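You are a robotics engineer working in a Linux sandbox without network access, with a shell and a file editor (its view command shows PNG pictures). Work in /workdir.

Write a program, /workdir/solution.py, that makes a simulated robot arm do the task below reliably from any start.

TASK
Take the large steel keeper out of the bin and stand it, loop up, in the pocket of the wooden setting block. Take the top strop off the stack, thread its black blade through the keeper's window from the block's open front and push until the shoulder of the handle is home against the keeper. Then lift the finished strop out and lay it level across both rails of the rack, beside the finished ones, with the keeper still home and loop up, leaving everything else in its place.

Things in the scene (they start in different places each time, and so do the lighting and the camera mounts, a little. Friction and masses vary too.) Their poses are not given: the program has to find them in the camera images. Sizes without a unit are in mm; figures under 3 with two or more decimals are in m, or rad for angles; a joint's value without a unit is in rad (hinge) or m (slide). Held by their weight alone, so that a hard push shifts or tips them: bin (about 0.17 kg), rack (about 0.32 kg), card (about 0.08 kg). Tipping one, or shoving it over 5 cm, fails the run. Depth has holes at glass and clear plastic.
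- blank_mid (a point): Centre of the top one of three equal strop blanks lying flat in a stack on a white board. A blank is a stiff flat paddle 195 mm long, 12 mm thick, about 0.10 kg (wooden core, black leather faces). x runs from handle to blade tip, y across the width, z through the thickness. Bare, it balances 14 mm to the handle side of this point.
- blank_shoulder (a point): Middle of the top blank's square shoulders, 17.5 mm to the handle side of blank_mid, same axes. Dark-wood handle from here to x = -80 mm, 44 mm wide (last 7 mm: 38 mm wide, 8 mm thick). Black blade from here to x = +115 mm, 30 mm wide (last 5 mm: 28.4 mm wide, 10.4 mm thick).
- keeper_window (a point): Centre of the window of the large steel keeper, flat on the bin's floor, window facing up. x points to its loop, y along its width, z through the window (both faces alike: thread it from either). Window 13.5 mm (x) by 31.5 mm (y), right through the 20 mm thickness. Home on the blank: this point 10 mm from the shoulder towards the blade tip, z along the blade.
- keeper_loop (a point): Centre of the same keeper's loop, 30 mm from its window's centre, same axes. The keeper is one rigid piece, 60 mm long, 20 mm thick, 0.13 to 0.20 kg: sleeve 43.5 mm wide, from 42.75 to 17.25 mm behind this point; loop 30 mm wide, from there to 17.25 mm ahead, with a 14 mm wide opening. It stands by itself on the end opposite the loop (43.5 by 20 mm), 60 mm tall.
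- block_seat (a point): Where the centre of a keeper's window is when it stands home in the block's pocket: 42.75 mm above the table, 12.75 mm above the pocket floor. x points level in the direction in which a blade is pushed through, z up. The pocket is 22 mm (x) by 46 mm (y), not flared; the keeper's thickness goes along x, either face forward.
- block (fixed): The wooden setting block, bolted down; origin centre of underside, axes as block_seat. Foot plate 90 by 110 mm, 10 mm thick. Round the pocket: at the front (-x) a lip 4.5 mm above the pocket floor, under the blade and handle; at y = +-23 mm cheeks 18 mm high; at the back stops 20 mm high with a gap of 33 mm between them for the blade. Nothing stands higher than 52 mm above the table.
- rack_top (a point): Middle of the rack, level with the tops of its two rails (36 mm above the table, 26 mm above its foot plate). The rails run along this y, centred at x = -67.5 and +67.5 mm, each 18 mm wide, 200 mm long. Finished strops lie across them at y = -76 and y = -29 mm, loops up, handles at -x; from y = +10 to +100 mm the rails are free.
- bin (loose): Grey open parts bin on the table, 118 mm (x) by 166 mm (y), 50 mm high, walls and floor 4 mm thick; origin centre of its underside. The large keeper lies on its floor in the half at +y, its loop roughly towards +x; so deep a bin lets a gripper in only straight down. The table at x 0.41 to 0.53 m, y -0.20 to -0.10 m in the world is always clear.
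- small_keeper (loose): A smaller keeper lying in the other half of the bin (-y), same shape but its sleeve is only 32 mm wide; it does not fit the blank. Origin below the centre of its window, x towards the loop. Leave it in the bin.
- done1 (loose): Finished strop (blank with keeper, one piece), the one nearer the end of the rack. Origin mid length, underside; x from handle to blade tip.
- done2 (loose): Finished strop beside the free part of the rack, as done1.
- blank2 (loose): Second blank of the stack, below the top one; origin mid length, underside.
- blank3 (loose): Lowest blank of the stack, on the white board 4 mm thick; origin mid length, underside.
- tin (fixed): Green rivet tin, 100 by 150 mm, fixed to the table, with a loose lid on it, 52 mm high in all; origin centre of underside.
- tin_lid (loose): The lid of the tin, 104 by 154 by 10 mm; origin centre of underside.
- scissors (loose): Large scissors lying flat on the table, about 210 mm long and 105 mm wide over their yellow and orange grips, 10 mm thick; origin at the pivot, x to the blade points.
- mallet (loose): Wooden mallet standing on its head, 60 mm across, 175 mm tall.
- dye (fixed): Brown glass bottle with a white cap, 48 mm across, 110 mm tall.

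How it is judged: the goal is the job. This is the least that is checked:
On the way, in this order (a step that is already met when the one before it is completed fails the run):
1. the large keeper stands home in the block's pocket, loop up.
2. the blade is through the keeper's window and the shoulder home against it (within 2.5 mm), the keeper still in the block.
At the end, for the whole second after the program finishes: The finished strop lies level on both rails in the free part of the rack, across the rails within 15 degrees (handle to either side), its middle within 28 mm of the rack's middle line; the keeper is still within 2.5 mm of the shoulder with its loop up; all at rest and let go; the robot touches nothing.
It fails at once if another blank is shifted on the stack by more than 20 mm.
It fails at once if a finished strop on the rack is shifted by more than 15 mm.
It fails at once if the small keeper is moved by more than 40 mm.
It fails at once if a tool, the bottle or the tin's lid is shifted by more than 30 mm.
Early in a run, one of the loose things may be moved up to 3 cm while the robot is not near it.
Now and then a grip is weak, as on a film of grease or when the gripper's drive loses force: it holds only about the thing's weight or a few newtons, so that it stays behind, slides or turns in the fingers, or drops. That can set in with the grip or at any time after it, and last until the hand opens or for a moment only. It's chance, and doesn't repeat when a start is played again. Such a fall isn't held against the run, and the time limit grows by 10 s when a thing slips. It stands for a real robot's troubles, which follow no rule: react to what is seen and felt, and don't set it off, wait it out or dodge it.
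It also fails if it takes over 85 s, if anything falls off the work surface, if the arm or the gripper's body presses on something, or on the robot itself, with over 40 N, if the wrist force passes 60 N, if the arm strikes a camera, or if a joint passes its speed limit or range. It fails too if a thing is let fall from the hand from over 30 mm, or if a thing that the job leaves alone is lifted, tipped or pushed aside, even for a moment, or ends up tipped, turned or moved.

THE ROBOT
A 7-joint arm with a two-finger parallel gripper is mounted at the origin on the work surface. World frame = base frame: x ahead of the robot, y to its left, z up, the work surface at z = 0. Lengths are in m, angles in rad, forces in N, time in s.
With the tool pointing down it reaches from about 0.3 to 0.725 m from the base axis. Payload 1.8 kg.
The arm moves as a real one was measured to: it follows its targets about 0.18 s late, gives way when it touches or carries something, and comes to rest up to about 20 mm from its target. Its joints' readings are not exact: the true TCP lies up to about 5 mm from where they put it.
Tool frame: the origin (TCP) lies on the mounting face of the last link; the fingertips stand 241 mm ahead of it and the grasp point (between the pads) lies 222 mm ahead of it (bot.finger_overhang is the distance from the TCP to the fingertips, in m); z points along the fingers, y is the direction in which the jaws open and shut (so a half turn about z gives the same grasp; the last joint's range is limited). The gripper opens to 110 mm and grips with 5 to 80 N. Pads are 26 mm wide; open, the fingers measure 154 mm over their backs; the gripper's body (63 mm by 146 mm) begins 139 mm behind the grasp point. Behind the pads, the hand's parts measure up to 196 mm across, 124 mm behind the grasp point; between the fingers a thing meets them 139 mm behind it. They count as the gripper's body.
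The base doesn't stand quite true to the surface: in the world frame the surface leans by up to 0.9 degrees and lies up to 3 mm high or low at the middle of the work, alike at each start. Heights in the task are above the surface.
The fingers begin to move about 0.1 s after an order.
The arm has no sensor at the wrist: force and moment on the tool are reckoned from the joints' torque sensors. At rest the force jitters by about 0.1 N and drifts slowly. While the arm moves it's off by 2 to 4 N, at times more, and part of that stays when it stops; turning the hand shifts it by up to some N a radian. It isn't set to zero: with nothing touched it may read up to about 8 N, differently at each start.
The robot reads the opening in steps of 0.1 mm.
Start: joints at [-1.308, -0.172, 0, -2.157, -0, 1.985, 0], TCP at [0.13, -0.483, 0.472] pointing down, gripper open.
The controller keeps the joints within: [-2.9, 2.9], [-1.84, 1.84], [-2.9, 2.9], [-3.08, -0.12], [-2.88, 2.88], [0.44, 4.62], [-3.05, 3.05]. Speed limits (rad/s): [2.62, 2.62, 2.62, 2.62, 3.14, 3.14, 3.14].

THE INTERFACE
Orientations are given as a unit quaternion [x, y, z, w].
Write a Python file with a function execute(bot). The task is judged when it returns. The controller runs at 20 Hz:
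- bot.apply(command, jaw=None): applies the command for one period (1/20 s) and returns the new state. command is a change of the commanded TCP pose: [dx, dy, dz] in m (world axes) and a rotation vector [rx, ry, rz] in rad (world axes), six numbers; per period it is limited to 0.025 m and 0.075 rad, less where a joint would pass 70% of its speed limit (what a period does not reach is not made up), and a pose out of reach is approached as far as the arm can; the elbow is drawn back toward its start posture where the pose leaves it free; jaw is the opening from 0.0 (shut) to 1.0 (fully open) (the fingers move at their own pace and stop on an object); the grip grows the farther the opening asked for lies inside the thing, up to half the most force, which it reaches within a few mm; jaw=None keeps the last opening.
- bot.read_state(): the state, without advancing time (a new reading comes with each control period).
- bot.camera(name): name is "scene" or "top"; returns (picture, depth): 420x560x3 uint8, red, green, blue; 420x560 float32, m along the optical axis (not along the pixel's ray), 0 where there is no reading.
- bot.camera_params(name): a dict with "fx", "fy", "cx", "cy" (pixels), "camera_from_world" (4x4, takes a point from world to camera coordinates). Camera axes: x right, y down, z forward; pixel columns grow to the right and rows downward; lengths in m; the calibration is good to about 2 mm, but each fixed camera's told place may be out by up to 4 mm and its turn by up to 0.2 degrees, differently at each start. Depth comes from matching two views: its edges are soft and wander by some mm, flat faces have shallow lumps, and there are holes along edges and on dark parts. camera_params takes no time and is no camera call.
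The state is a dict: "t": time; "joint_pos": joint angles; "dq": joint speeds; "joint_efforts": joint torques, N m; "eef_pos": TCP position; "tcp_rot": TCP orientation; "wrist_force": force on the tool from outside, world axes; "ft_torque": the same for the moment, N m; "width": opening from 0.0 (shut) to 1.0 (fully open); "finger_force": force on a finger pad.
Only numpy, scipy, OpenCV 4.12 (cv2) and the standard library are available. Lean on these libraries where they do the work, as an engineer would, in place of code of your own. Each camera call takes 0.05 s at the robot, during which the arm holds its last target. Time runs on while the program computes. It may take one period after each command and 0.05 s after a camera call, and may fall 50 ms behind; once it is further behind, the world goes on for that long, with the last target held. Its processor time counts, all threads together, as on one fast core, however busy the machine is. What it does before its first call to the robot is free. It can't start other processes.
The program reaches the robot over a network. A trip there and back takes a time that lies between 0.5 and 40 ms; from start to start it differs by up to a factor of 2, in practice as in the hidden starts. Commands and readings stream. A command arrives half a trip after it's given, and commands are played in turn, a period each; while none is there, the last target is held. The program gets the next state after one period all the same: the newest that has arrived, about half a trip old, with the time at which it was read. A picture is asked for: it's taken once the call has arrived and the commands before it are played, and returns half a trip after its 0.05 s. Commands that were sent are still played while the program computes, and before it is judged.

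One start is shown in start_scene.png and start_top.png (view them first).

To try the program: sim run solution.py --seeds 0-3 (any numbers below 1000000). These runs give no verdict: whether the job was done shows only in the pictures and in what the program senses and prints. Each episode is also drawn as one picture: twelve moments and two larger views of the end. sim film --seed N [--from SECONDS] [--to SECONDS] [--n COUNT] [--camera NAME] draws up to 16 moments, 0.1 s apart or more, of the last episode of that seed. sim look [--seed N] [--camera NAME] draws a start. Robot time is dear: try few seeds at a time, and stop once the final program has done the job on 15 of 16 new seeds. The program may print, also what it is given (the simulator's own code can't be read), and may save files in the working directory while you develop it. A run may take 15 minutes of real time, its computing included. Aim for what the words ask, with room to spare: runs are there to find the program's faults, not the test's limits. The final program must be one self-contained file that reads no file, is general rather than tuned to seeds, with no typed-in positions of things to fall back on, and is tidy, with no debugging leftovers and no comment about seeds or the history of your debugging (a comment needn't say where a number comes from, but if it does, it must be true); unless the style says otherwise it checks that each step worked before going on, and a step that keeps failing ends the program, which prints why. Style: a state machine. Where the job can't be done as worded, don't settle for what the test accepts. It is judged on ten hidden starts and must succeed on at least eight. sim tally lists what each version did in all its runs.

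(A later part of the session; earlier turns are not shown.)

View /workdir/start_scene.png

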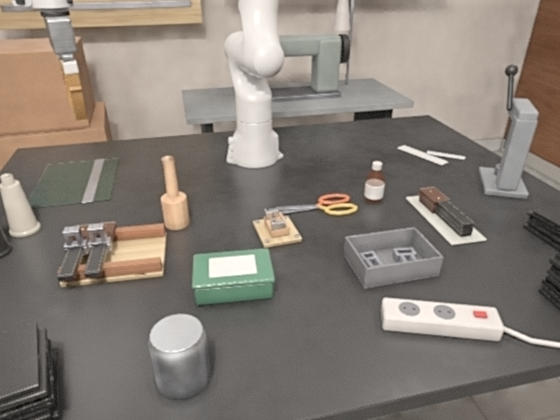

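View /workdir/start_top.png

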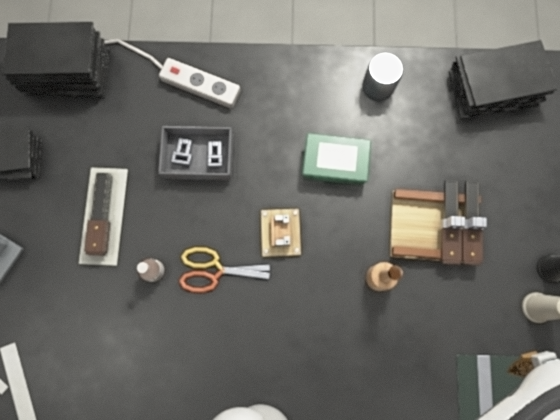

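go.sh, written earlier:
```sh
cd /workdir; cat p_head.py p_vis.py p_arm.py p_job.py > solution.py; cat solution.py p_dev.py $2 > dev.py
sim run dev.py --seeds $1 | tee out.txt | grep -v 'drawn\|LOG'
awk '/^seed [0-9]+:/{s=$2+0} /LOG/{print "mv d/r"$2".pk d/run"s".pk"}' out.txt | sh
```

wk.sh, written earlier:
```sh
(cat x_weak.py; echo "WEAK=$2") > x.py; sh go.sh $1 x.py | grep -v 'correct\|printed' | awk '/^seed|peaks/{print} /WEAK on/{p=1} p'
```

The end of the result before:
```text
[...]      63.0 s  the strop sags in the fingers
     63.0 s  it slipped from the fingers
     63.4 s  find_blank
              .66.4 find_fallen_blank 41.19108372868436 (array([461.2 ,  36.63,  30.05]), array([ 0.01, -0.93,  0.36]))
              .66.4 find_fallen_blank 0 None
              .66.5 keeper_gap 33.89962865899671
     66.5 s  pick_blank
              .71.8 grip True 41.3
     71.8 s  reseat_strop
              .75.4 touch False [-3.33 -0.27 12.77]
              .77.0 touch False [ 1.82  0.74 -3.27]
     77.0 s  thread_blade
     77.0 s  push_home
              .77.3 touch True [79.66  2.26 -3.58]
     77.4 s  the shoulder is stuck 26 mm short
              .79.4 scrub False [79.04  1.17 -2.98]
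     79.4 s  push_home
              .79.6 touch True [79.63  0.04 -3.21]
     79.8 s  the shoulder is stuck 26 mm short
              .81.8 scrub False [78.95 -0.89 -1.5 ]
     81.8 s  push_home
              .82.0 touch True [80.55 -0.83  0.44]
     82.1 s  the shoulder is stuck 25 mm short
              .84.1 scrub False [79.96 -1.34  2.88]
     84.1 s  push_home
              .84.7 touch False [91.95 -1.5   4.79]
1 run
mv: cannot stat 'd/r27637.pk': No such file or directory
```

```bash
cd /workdir; cat go.sh wk.sh; cat p_head.py p_vis.py
```

```bash
cd /workdir; cat p_arm.py; cat x_weak.py p_dev.py
```

```bash
cd /workdir; wc p_*.py; head -c 28000 p_job.py
```

```bash
cd /workdir; tail -c +28001 p_job.py
```

```text
cd /workdir; cat p_head.py p_vis.py p_arm.py p_job.py > solution.py; cat solution.py p_dev.py $2 > dev.py
sim run dev.py --seeds $1 | tee out.txt | grep -v 'drawn\|LOG'
awk '/^seed [0-9]+:/{s=$2+0} /LOG/{print "mv d/r"$2".pk d/run"s".pk"}' out.txt | sh
(cat x_weak.py; echo "WEAK=$2") > x.py; sh go.sh $1 x.py | grep -v 'correct\|printed' | awk '/^seed|peaks/{print} /WEAK on/{p=1} p'
"""Fit a steel keeper on a strop blank and lay the finished strop on the rack.

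Three layers: vision (solid models matched to depth, then to colour edges), a
servo that makes the soft, sticky arm track to a fraction of a millimetre, and
the state machine that does the job.

Lengths are in mm, in the table frame: the base frame, levelled and shifted so
that the work surface is z = 0.  Poses are 4x4 matrices.
"""
import itertools
from collections import Counter, deque

import cv2
import numpy as np
from scipy.ndimage import gaussian_filter1d
from scipy.spatial.transform import Rotation
from scipy.stats import siegelslopes

cv2.setNumThreads(1)

DT = 0.05
X, Y, Z = np.eye(3)


# ------------------------------------------------------------------ geometry

def shift(*xyz):
    pose = np.eye(4)
    pose[:3, 3] = np.ravel(xyz)
    return pose


def turn(axis, degrees):
    pose = np.eye(4)
    pose[:3, :3] = cv2.Rodrigues(np.radians(degrees) * np.asarray(axis, float))[0]
    return pose


def placed(x, y, z, yaw):
    return shift(x, y, z) @ turn(Z, yaw)


def raised(pose, by):
    return shift(0, 0, by) @ pose


def at_height(pose, z):
    return raised(pose, z - pose[2, 3])


def pitched(pose, degrees, x, z=0):
    """The pose turned about an axis along its y, as a thing turns between the pads."""
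    return pose @ shift(x, 0, z) @ turn(Y, degrees) @ shift(-x, 0, -z)


def heading(pose, axis=0):
    return np.degrees(np.arctan2(pose[1, axis], pose[0, axis]))


def carry(pose, points):
    return np.asarray(points, float) @ pose[:3, :3].T + pose[:3, 3]


def nudge(pose, twist):
    """The pose moved by a twist (mm, rad; table axes) about its own origin."""
    out = pose.copy()
    out[:3, 3] += twist[:3]
    out[:3, :3] = Rotation.from_rotvec(twist[3:]).as_matrix() @ pose[:3, :3]
    return out


def between(start, end):
    """The twist that takes one pose to another."""
    spin = Rotation.from_matrix(end[:3, :3] @ start[:3, :3].T).as_rotvec()
    return np.r_[end[:3, 3] - start[:3, 3], spin]


def unit(vectors):
    return vectors / (norm(vectors, axis=-1, keepdims=True) + 1e-12)


inv, norm = np.linalg.inv, np.linalg.norm


# -------------------------------------------------------------- solid models

def prism(outline, z0, z1):
    return np.array([[(x, y, z) for x, y in outline] for z in (z0, z1)], float)


def box(x0, x1, y0, y1, z0, z1):
    return prism([(x0, y0), (x1, y0), (x1, y1), (x0, y1)], z0, z1)


def both_sides(*parts):
    return [part * (1, side, 1) for part in parts for side in (1, -1)]


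class Solid:
    """A union of convex prisms, with its outer edges cut into short pieces."""

    def __init__(self, parts, piece=9.0):
        self.parts = parts
        self.hulls, ends, faces = [], [], []
        for low, high in parts:
            up = unit(high[0] - low[0])
            sides = unit(np.cross(np.roll(low, -1, 0) - low, up))
            sides *= np.sign(np.sum(sides * (low - low.mean(0)), 1))[:, None]
            normals = np.vstack([sides, -up, up])
            self.hulls.append((normals, np.sum(normals * np.vstack([low, low[0], high[0]]), 1)))
            for i in range(len(low)):
                for a, b, other in ((low[i - 1], low[i], -up), (high[i - 1], high[i], up),
                                    (low[i], high[i], sides[i])):
                    cuts = np.linspace(a, b, round(norm(b - a) / piece) + 1)
                    ends += zip(cuts, cuts[1:])
                    faces += [(sides[i - 1], other)] * (len(cuts) - 1)
        ends, faces = np.array(ends), np.array(faces)
        beside = ends.mean(1)[:, None] + 0.2 * faces - 0.1 * faces[:, ::-1]
        outer = self.distance(beside).min(1) > 0
        self.ends, self.faces = ends[outer], faces[outer]
        self.corners = np.vstack([part.reshape(-1, 3) for part in parts])

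    def distance(self, points):
        """Signed distance of points from the solid (a lower bound near edges)."""
        return np.min([(points @ n.T - d).max(-1) for n, d in self.hulls], 0)

    def hides(self, points, eye):
        """Which points the solid hides from the eye; both in its own frame."""
        rays = unit(eye - points)
        hidden = np.zeros(len(points), bool)
        for normals, offsets in self.hulls:
            rate = rays @ normals.T + 1e-12
            reach = (offsets - 0.05 - points @ normals.T) / rate
            enter = np.where(rate < 0, reach, 0).max(1).clip(0)
            hidden |= enter < np.where(rate > 0, reach, np.inf).min(1)
        return hidden

    def at(self, pose):
        return [carry(pose, part) for part in self.parts]


# The keeper's frame is at its window, a blank's at its shoulder, the others'
# at the centre of the underside.
KEEPER = Solid([box(-12.75, -6.75, -21.75, 21.75, -10, 10), box(6.75, 12.75, -21.75, 21.75, -10, 10),
                box(36, 47.25, -15, 15, -10, 10)]
               + both_sides(box(-6.75, 6.75, 15.75, 21.75, -10, 10), box(12.75, 36, 7, 15, -10, 10)), 7)
LOOP_TOP = Solid([box(47, 47.25, -15, 15, -10, 10)], 7)
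BLANK = Solid([box(-73, 0, -22, 22, -6, 6), box(-80, -73, -19, 19, -4, 4),
               box(0, 110, -15, 15, -6, 6), box(110, 115, -14.2, 14.2, -5.2, 5.2)])
RIVETS = (-58, -18)                           # along the handle
BLOCK = Solid([box(-45, 45, -55, 55, 0, 10), box(-21, 21, -35, 35, 10, 30),
               box(-21, -15, -35, 35, 30, 34.5)]
              + both_sides(box(-12, 7, 23, 35, 30, 48), box(7, 21, 16.5, 35, 30, 50)))
BIN = Solid([box(-55, 55, -79, 79, 0, 4), box(-59, -55, -83, 83, 0, 50), box(55, 59, -83, 83, 0, 50)]
            + both_sides(box(-55, 55, 79, 83, 0, 50)), 14)
BIN_WALLS = Solid(BIN.parts[1:], 40)
BIN_IN_DEPTH = [box(-62, -52, -86, 86, 0, 42), box(52, 62, -86, 86, 0, 42),     # thin walls look thick
                *both_sides(box(-55, 55, 76, 86, 0, 42)), BIN.parts[0]]
RACK = Solid([box(-76.5, -58.5, -100, 100, 10, 36), box(58.5, 76.5, -100, 100, 10, 36),
              box(-80, 80, -100, 100, 0, 10)], 14)

UPRIGHT = turn(Y, -90)                        # a keeper with its loop up
SEAT_IN_BLOCK = shift(-4, 0, 42.75)
KEEPER_ON_BLANK = shift(10, 0, 0) @ UPRIGHT
BLADE_TIP = shift(115, 0, 0)
STROP = Solid(BLANK.parts + KEEPER.at(KEEPER_ON_BLANK))
FINISHED = Solid(STROP.at(shift(-3, -76, 42)) + STROP.at(shift(-3, -29, 42)), 40)

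# One finger, from the middle of its tip's inner edge, in tool axes.
FINGER = Solid([prism([(0.3, 0), (2.5, 0), (13.5, -20), (23, -40), (29.5, -60), (35.5, -80),
                       (39, -119), (0.3, -119)], -12, 12)[..., [2, 0, 1]],
                box(-14.5, 14.5, 12, 43, -143.5, -119)])
PALM_FACE = 25.0
PALM = Solid([box(-PALM_FACE, PALM_FACE, -73, 73, -230, -158), box(-50, 50, -50, 50, -440, -230)], 60)


# -------------------------------------------------------------------- vision

CELL = 2.5                                    # of the height map
MAP_CORNER = np.array([200.0, -600.0])
MAP_SHAPE = (240, 480)
SUBPIXELS = 8
PROFILE = 9 * SUBPIXELS                       # samples to either side of an edge
GAMMA = 2.2


class Camera:
    def __init__(self, bot, name):
        self.name = name
        told = bot.camera_params(name)
        self.focal = np.array([told["fx"], told["fy"]])
        self.centre = np.array([told["cx"], told["cy"]])
        self.pose = inv(told["camera_from_world"])
        self.pose[:3, 3] *= 1000

    @property
    def eye(self):
        return self.pose[:3, 3]

    def project(self, points):
        local = (points - self.eye) @ self.pose[:3, :3]
        return local[..., :2] / local[..., 2:] * self.focal + self.centre


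class View:
    """The mean of a few frames from one camera."""

    def __init__(self, camera, frames):
        self.camera = camera
        self.image = sum(picture.astype(np.float32) for picture, _ in frames) / len(frames)
        depths = np.array([depth for _, depth in frames])
        self.depth = 1000 * depths.sum(0) / (depths > 0).sum(0).clip(1)

    def cloud(self, stride=1, around=None):
        """The points seen, all or only those in the part of the picture around a point."""
        depth, col, row = self.depth, 0, 0
        if around is not None:
            col, row = (self.camera.project(around).astype(int) - 50).clip(0)
            depth = depth[row:row + 100, col:col + 100]
        rows, cols = stride * np.argwhere(depth[::stride, ::stride]).T + [[row], [col]]
        rays = np.c_[(np.c_[cols, rows] - self.camera.centre) / self.camera.focal, np.ones(len(rows))]
        return carry(self.camera.pose, rays * self.depth[rows, cols, None])

    def surface(self):
        """The work surface within the arm's reach, as z = a x + b y + c."""
        points = self.cloud(3)
        x, y, z = points.T
        points = points[(x > 200) & (np.hypot(x, y) < 800) & (abs(y) < 480) & (abs(z) < 18)]
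        terms, on = np.c_[points[:, :2], np.ones(len(points))], slice(None)
        for _ in range(6):
            plane = np.linalg.lstsq(terms[on], points[on, 2], rcond=None)[0]
            off = points[:, 2] - terms @ plane
            on = abs(off) < 2.5 * off[on].std()
        return plane

    def height_map(self):
        """Heights on a grid over the table; NaN where the camera sees nothing."""
        points = self.cloud()
        cells = np.rint((points[:, :2] - MAP_CORNER) / CELL).astype(int)
        keep = (cells >= 0).all(1) & (cells < MAP_SHAPE).all(1) & (points[:, 2] < 190)
        heights = np.full(MAP_SHAPE[0] * MAP_SHAPE[1], -99, np.float32)
        np.maximum.at(heights, cells[keep] @ (MAP_SHAPE[1], 1), points[keep, 2].astype(np.float32))
        heights = heights.reshape(MAP_SHAPE)
        closed = cv2.morphologyEx(heights, cv2.MORPH_CLOSE, np.ones((3, 3)))
        heights = np.where(heights > -99, heights, closed)
        return np.where(heights > -99, heights, np.nan)

    def visible_edges(self, bodies, screens):
        """Edge pieces of the (solid, pose) bodies that neither they nor the screens hide."""
        eye, found, outline = self.camera.eye, [], []
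        for solid, pose in bodies:
            sight = unit(carry(inv(pose), eye) - solid.ends.mean(1))
            facing = np.einsum("nkj,nj->nk", solid.faces, sight) > 0
            sharp = np.sum(solid.faces[:, 0] * solid.faces[:, 1], 1) < 0.8
            shows = facing.any(1) & (sharp | ~facing.all(1))
            found.append(carry(pose, solid.ends[shows]))
            outline.append(~facing.all(1)[shows])
        ends, outline = np.vstack(found), np.hstack(outline)
        seen = np.ones(len(ends), bool)
        for solid, pose in [*bodies, *screens]:
            seen &= ~solid.hides(carry(inv(pose), ends.mean(1)), carry(inv(pose), eye))
        return ends[seen], outline[seen]

    def edge_profiles(self, bodies, screens, pivot, twists):
        """Colour contrast across each visible edge piece, and how far each twist moves the piece."""
        ends, outline = self.visible_edges(bodies, screens)
        pixels = self.camera.project(ends)
        along = pixels[:, 1] - pixels[:, 0]
        across = unit(along[:, ::-1] * (1, -1))
        middle = ends.mean(1)
        moved = middle + 0.01 * (twists[:, None, :3] + np.cross(twists[:, None, 3:], middle - pivot))
        gain = 100 * np.sum((self.camera.project(moved) - self.camera.project(middle)) * across, -1)
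        offsets = np.arange(-PROFILE - 4, PROFILE + 5) / SUBPIXELS
        strip = 0
        for share in (0.2, 0.5, 0.8):
            at = (pixels[:, 0] + share * along)[:, None] + offsets[:, None] * across[:, None]
            strip = strip + cv2.remap(self.image, at.astype(np.float32), None, cv2.INTER_CUBIC) / 3
        # Blur spreads an edge evenly only in linear light.
        strip = strip.clip(1) / 255
        light = strip ** GAMMA
        slope = GAMMA * cv2.blur(strip.mean(-1), (8 * SUBPIXELS + 1, 1)) ** (GAMMA - 1)
        step = light[:, 8:] - light[:, :-8]
        grey = step.mean(-1, keepdims=True)
        contrast = np.sqrt(grey[..., 0] ** 2 + 3 * np.sum((step - grey) ** 2, -1))
        peak = cv2.dilate(contrast, np.ones((1, 4 * SUBPIXELS + 1)))
        weight = norm(along, axis=1) * np.where(outline, 1.0, 0.5)
        return contrast ** 2 / (peak ** 2 + (slope[:, 4:-4] * 10 / 255) ** 2), gain, weight


def slide(axis, mm):
    return np.r_[np.multiply(axis, mm), 0, 0, 0]


def spin(axis, degrees):
    return np.r_[0, 0, 0, np.multiply(axis, np.radians(degrees))]


def fit_edges(views, bodies, twists, screens=(), pivot=None):
    """Move the bodies, by up to each of the twists, until their edges lie on the pictures' edges.

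    Returns the motion (a matrix to put in front of their poses) and a score from 0 to 1.
    """
    twists = np.array(twists)
    pivot = bodies[0][1][:3, 3] if pivot is None else pivot
    profiles, gains, weights = zip(*(v.edge_profiles(bodies, screens, pivot, twists) for v in views))
    profiles, gains, weights = np.vstack(profiles), np.hstack(gains), np.hstack(weights)
    rows = np.arange(len(profiles)) * profiles.shape[1]
    gains, weights = np.float32(gains * SUBPIXELS), np.float32(weights / weights.sum())

    def score(amounts):
        at = (np.float32(amounts) @ gains + (PROFILE + 0.5)).astype(np.int32).clip(0, 2 * PROFILE)
        return profiles.take(at + rows) @ weights

    counts = np.ceil(1.3 * np.sqrt(gains ** 2 @ weights) / SUBPIXELS).astype(int) + 1
    trials = np.array(list(itertools.product(*(np.arange(-n, n + 1) / n for n in counts))))
    best = trials[np.argsort(score(trials))[-3:]]
    around = np.array(list(itertools.product((0, -1, 1), repeat=len(twists)))) / counts
    for size in 0.6 * 0.7 ** np.arange(8):
        trials = best[:, None] + size * around
        best = trials[np.arange(len(best)), score(trials).argmax(1)]
    best = best[score(best).argmax()]
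    return nudge(shift(pivot), best @ twists) @ shift(-pivot), float(score(best))


def fit_lying(views, solid, pose, mm=6, degrees=6, screens=()):
    """Refine the place and heading of a thing that rests on a level support."""
    centre = carry(pose, solid.corners.mean(0))
    motion, score = fit_edges(views, [(solid, pose)],
                              [slide(X, mm), slide(Y, mm), spin(Z, degrees)], screens, centre)
    return motion @ pose, score


def fit_rivets(view, blank, along=14, across=10):
    """Shift a blank's pose onto the bright rivets of its handle; also gives their contrast."""
    x, y = np.mgrid[-24:24:0.5, -20:20:0.5]
    contrast = 1.0 * ((abs(x) < along) & (abs(y) < across))
    for rivet in RIVETS:
        pixels = view.camera.project(carry(blank, np.dstack([x + rivet, y, np.full_like(x, 6)])))
        red = cv2.remap(view.image, np.float32(pixels), None, cv2.INTER_CUBIC)[..., 0]
        red = 100 * np.log(red.clip(0) + 10)
        spots = cv2.GaussianBlur(cv2.morphologyEx(red, cv2.MORPH_TOPHAT, np.ones((21, 21))), (0, 0), 3)
        contrast *= np.sqrt(spots)
    best = np.unravel_index(contrast.argmax(), contrast.shape)
    return blank @ shift(x[best], y[best], 0), float(contrast[best])


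def match_heights(heights, parts, yaws, near=None, within=0, floor=0.0, margin=3):
    """Where the parts best explain the height map: their pose and the rms misfit in mm."""
    reach = int(max(norm(part[..., :2], axis=-1).max() for part in parts) / CELL) + margin + 1
    heights = np.pad(heights, reach, constant_values=np.nan)
    first = np.zeros(2, int)
    if near is not None:
        first, last = (np.clip((near[:2] + d - MAP_CORNER) // CELL, 0, np.subtract(MAP_SHAPE, 1))
                       .astype(int) for d in (-within, within))
        heights = heights[first[0]:last[0] + 2 * reach + 1, first[1]:last[1] + 2 * reach + 1]
    known, heights = np.float32(np.isfinite(heights)), np.nan_to_num(heights)
    best = (np.inf, None)
    for yaw in yaws:
        model = np.zeros((2 * reach + 1,) * 2, np.float32)
        facing = turn(Z, yaw)
        for part in sorted(parts, key=lambda p: p[..., 2].max()):
            corners = carry(facing, part.reshape(-1, 3))[:, 1::-1] / CELL + reach
            cv2.fillConvexPoly(model, cv2.convexHull(np.int32(corners * 16)), part[..., 2].max(), shift=4)
        mask = cv2.dilate(np.float32(model > 0), np.ones((2 * margin + 1,) * 2))
        model = cv2.GaussianBlur(model.clip(float(floor)), (0, 0), 0.7) * mask
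        squares, cross, own, count = (cv2.matchTemplate(a, b, cv2.TM_CCORR) for a, b in (
            (heights ** 2, mask), (heights, model), (known, model ** 2), (known, mask)))
        misfit = np.where(count > 0.6 * mask.sum(), (squares - 2 * cross + own) / count.clip(1), 1e6)
        cell = np.unravel_index(misfit.argmin(), misfit.shape)
        if misfit[cell] < best[0]:
            best = (misfit[cell], placed(*(MAP_CORNER + CELL * (first + cell)), 0, yaw))
    return best[1], float(np.sqrt(abs(best[0])))


def without(heights, solid, pose):
    """The height map as it would be with a thing taken away."""
    corners = carry(pose, solid.corners)
    covered = np.zeros(MAP_SHAPE, np.uint8)
    cv2.fillConvexPoly(covered, cv2.convexHull(np.int32(((corners[:, :2] - MAP_CORNER) / CELL)[:, ::-1])), 1)
    covered = cv2.dilate(covered, np.ones((5, 5)))
    return np.where(covered, heights.clip(None, np.float32(corners[:, 2].min())), heights)


def changes(heights, before, near, within):
    """Point clouds of the things that have turned up near a place, the largest first."""
    risen = cv2.morphologyEx(np.uint8(heights - before > 6), cv2.MORPH_CLOSE, np.ones((3, 3)))
    count, labels = cv2.connectedComponents(cv2.morphologyEx(risen, cv2.MORPH_OPEN, np.ones((3, 3))))
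    clouds = []
    for label in range(1, count):
        cells = np.argwhere((labels == label) & np.isfinite(heights))
        points = np.c_[MAP_CORNER + CELL * cells, heights[tuple(cells.T)]]
        if len(points) > 50 and norm(points.mean(0)[:2] - near[:2]) < within:
            clouds.append(points)
    return sorted(clouds, key=len, reverse=True)


def face_points(views, pose, x0, x1, z0, z1, half_width=8):
    """Points, in the pose's frame, that the views show in a narrow box along its x axis."""
    clouds = [carry(inv(pose), view.cloud(around=carry(pose, X * (x0 + x1) / 2))) for view in views]
    return [p[(p[:, 0] > x0) & (p[:, 0] < x1) & (abs(p[:, 1]) < half_width)
              & (p[:, 2] > z0) & (p[:, 2] < z1)] for p in clouds]


def blade_droop(views, blank, pivot):
    """Degrees by which the blade hangs below the blank's pose, turning about x = pivot; None if unseen."""
    droops = []                               # depth shows so narrow a face a little low, at 5.3
    for points in face_points(views, blank, 48, 106, -60, 30):
        points = points[carry(blank, points)[:, 2] > 16]
        if len(points) > 30:
            droops.append(np.median(np.degrees(np.arctan2(5.3 - points[:, 2], points[:, 0] - pivot))))
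    return np.mean(droops) if droops else None


def blade_sideways(view, blank):
    """How far the blade lies to the blank's +y, seen from above against the block's wood.

    It goes by the gap that the blade makes in the wood's tint, since shadows spoil the brightness edges.
    """
    x, y = np.meshgrid(np.arange(99, 109), np.arange(-44, 44, 0.1))
    pixels = view.camera.project(carry(blank, np.dstack([x, y, 0 * x])))
    colour, y = cv2.remap(view.image, np.float32(pixels), None, cv2.INTER_CUBIC).mean(1).clip(1), y[:, 0]
    tint = colour[:, 0] - colour[:, 2]
    share = tint / gaussian_filter1d(colour.mean(1), 25)
    middle = 0.0
    for _ in range(3):
        near = abs(y - middle) < 28
        blade = np.interp(share[near], (share[near].min(), np.percentile(share[near], 85)), (1, 0))
        middle = np.clip(np.average(y[near], weights=(blade - 0.25).clip(1e-6, 0.5)), -15, 15)
    leather, reach = tint[abs(y - middle) < 5].mean(), []
    for out in (y - middle, middle - y):
        wood = max(tint[abs(out - 22) < 1].mean(), leather + 1)
        reach.append(23 * np.interp(tint[(out > 0) & (out < 23)], (leather, wood), (1, 0)).mean())
    return middle + (reach[0] - reach[1]) / 2


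def keeper_gap(view, blank):
    """The gap between a blank's shoulder and an upright keeper on its blade; None if there is none."""
    loop, = face_points([view], blank, -10, 120, 40, 56)
    if len(loop) < 15:
        return None
    keeper = blank @ shift(np.median(loop[:, 0]), 0, 0) @ UPRIGHT
    motion, _ = fit_edges([view], [(LOOP_TOP, keeper)], [slide(blank[:3, 0], 7), slide(blank[:3, 1], 2)])
    return (inv(blank) @ motion @ keeper)[0, 3] - 10


def is_seated(views, seat):
    """Whether the top of a keeper's loop is where it should be above the pocket."""
    loop = np.vstack(face_points(views, seat, -30, 30, 40, 70, 12))
    return len(loop) > 15 and abs(loop[:, 0].mean()) < 6.5 and abs(np.median(loop[:, 2]) - 46) < 4


def has_moved(points, before, after):
    """Whether what lay around the points has shifted between two pictures from one camera."""
    pixels = after.camera.project(points)
    (left, upper), (right, lower) = np.int32(pixels.min(0)).clip(0), np.int32(pixels.max(0)).clip(0)

    def detail(view, margin):
        grey = np.pad(view.image[..., 1], margin, "edge")[upper:lower + 2 * margin, left:right + 2 * margin]
        grey = np.log(grey + 10)
        return grey - cv2.GaussianBlur(grey, (0, 0), 2)

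    match = cv2.matchTemplate(detail(after, 30), detail(before, 10), cv2.TM_CCOEFF_NORMED)
    return cv2.minMaxLoc(match)[3] != (20, 20)


def fit_held_keeper(top, side, pose, screens):
    """A keeper's pose between the pads, where it may have slid or turned, and its score."""
    def fit(views, degrees):
        start = pitched(pose, degrees, 32)
        motion, score = fit_edges(views, [(KEEPER, start)], [slide(start[:3, 0], 6), slide(start[:3, 2], 6)],
                                  screens)
        return motion @ start, score

    # Only the side view shows a turn well, and it has to show it clearly.
    degrees = max(range(-48, 49, 6), key=lambda d: fit([side], d)[1] + 0.1 * (d == 0))
    return fit([top, side], degrees)


def find_fallen_keeper(views, heights, points):
    """The best of a keeper's resting poses for a cloud of points, and its score."""
    top = np.percentile(points[:, 2], 80)
    found = []
    for attitude in (np.eye(4), turn(Y, 11) @ turn(X, 90), UPRIGHT, inv(UPRIGHT)):
        corners = carry(attitude, KEEPER.corners)
        support = top - np.ptp(corners[:, 2])
        if support < -9:
            continue
        support = 0 if support < 2.5 else support
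        rest = shift(*-corners.mean(0)[:2], support - corners[:, 2].min()) @ attitude
        place, misfit = match_heights(heights, KEEPER.at(rest), range(0, 360, 10), points.mean(0), 15,
                                      support, 2)
        pose, score = fit_lying(views, KEEPER, place @ rest, 5, 8)
        found.append((score - misfit / 40, score, pose))
    return max(found, key=lambda f: f[0], default=(0, 0, None))[:0:-1]


def find_fallen_blank(view, points):
    """A blank's pose, which may slope, from a cloud of points, and its rivets' contrast."""
    centre = points[:, :2].mean(0)
    axes = np.linalg.svd(points[:, :2] - centre, full_matrices=False)[2]
    along, across = axes @ (points[:, :2] - centre).T
    spine = abs(across) < 8
    if np.ptp(along) < 130 or spine.sum() < 100:
        return None, 0
    slope, level = siegelslopes(points[spine, 2], along[spine])
    middle = (along.min() + along.max()) / 2
    pose = (placed(*(centre + middle * axes[0]), level + slope * middle, np.degrees(np.arctan2(*axes[0, ::-1])))
            @ turn(Y, -np.degrees(np.arctan(slope))))
    found = []
    for way in (0, 180):
        blank = pose @ turn(Z, way) @ shift(80 - np.ptp(along) / 2, 0, -6)
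        blank, _ = fit_lying([view], BLANK, fit_rivets(view, blank)[0], 3, 5)
        found.append(fit_rivets(view, blank, 8, 4))
    return max(found, key=lambda f: f[1])


def level_cameras(views):
    """Put the cameras in the table frame; returns the pose of the robot's base in it."""
    def frame(plane):
        middle = np.array([500.0, 0.0, 1.0])
        return nudge(shift(*middle[:2], plane @ middle), np.r_[0, 0, 0, plane[1], -plane[0], 0]) \
            @ shift(-middle[0], 0, 0)

    planes = [view.surface() for view in views]
    common = np.mean(planes, 0)
    for view, plane in zip(views, planes):
        excess = plane - common
        lift = -excess @ (*view.camera.eye[:2], 1)
        view.camera.pose = inv(frame(common)) @ nudge(view.camera.pose,
                                                      np.r_[0, 0, lift, -excess[1], excess[0], 0])
    return inv(frame(common))
```

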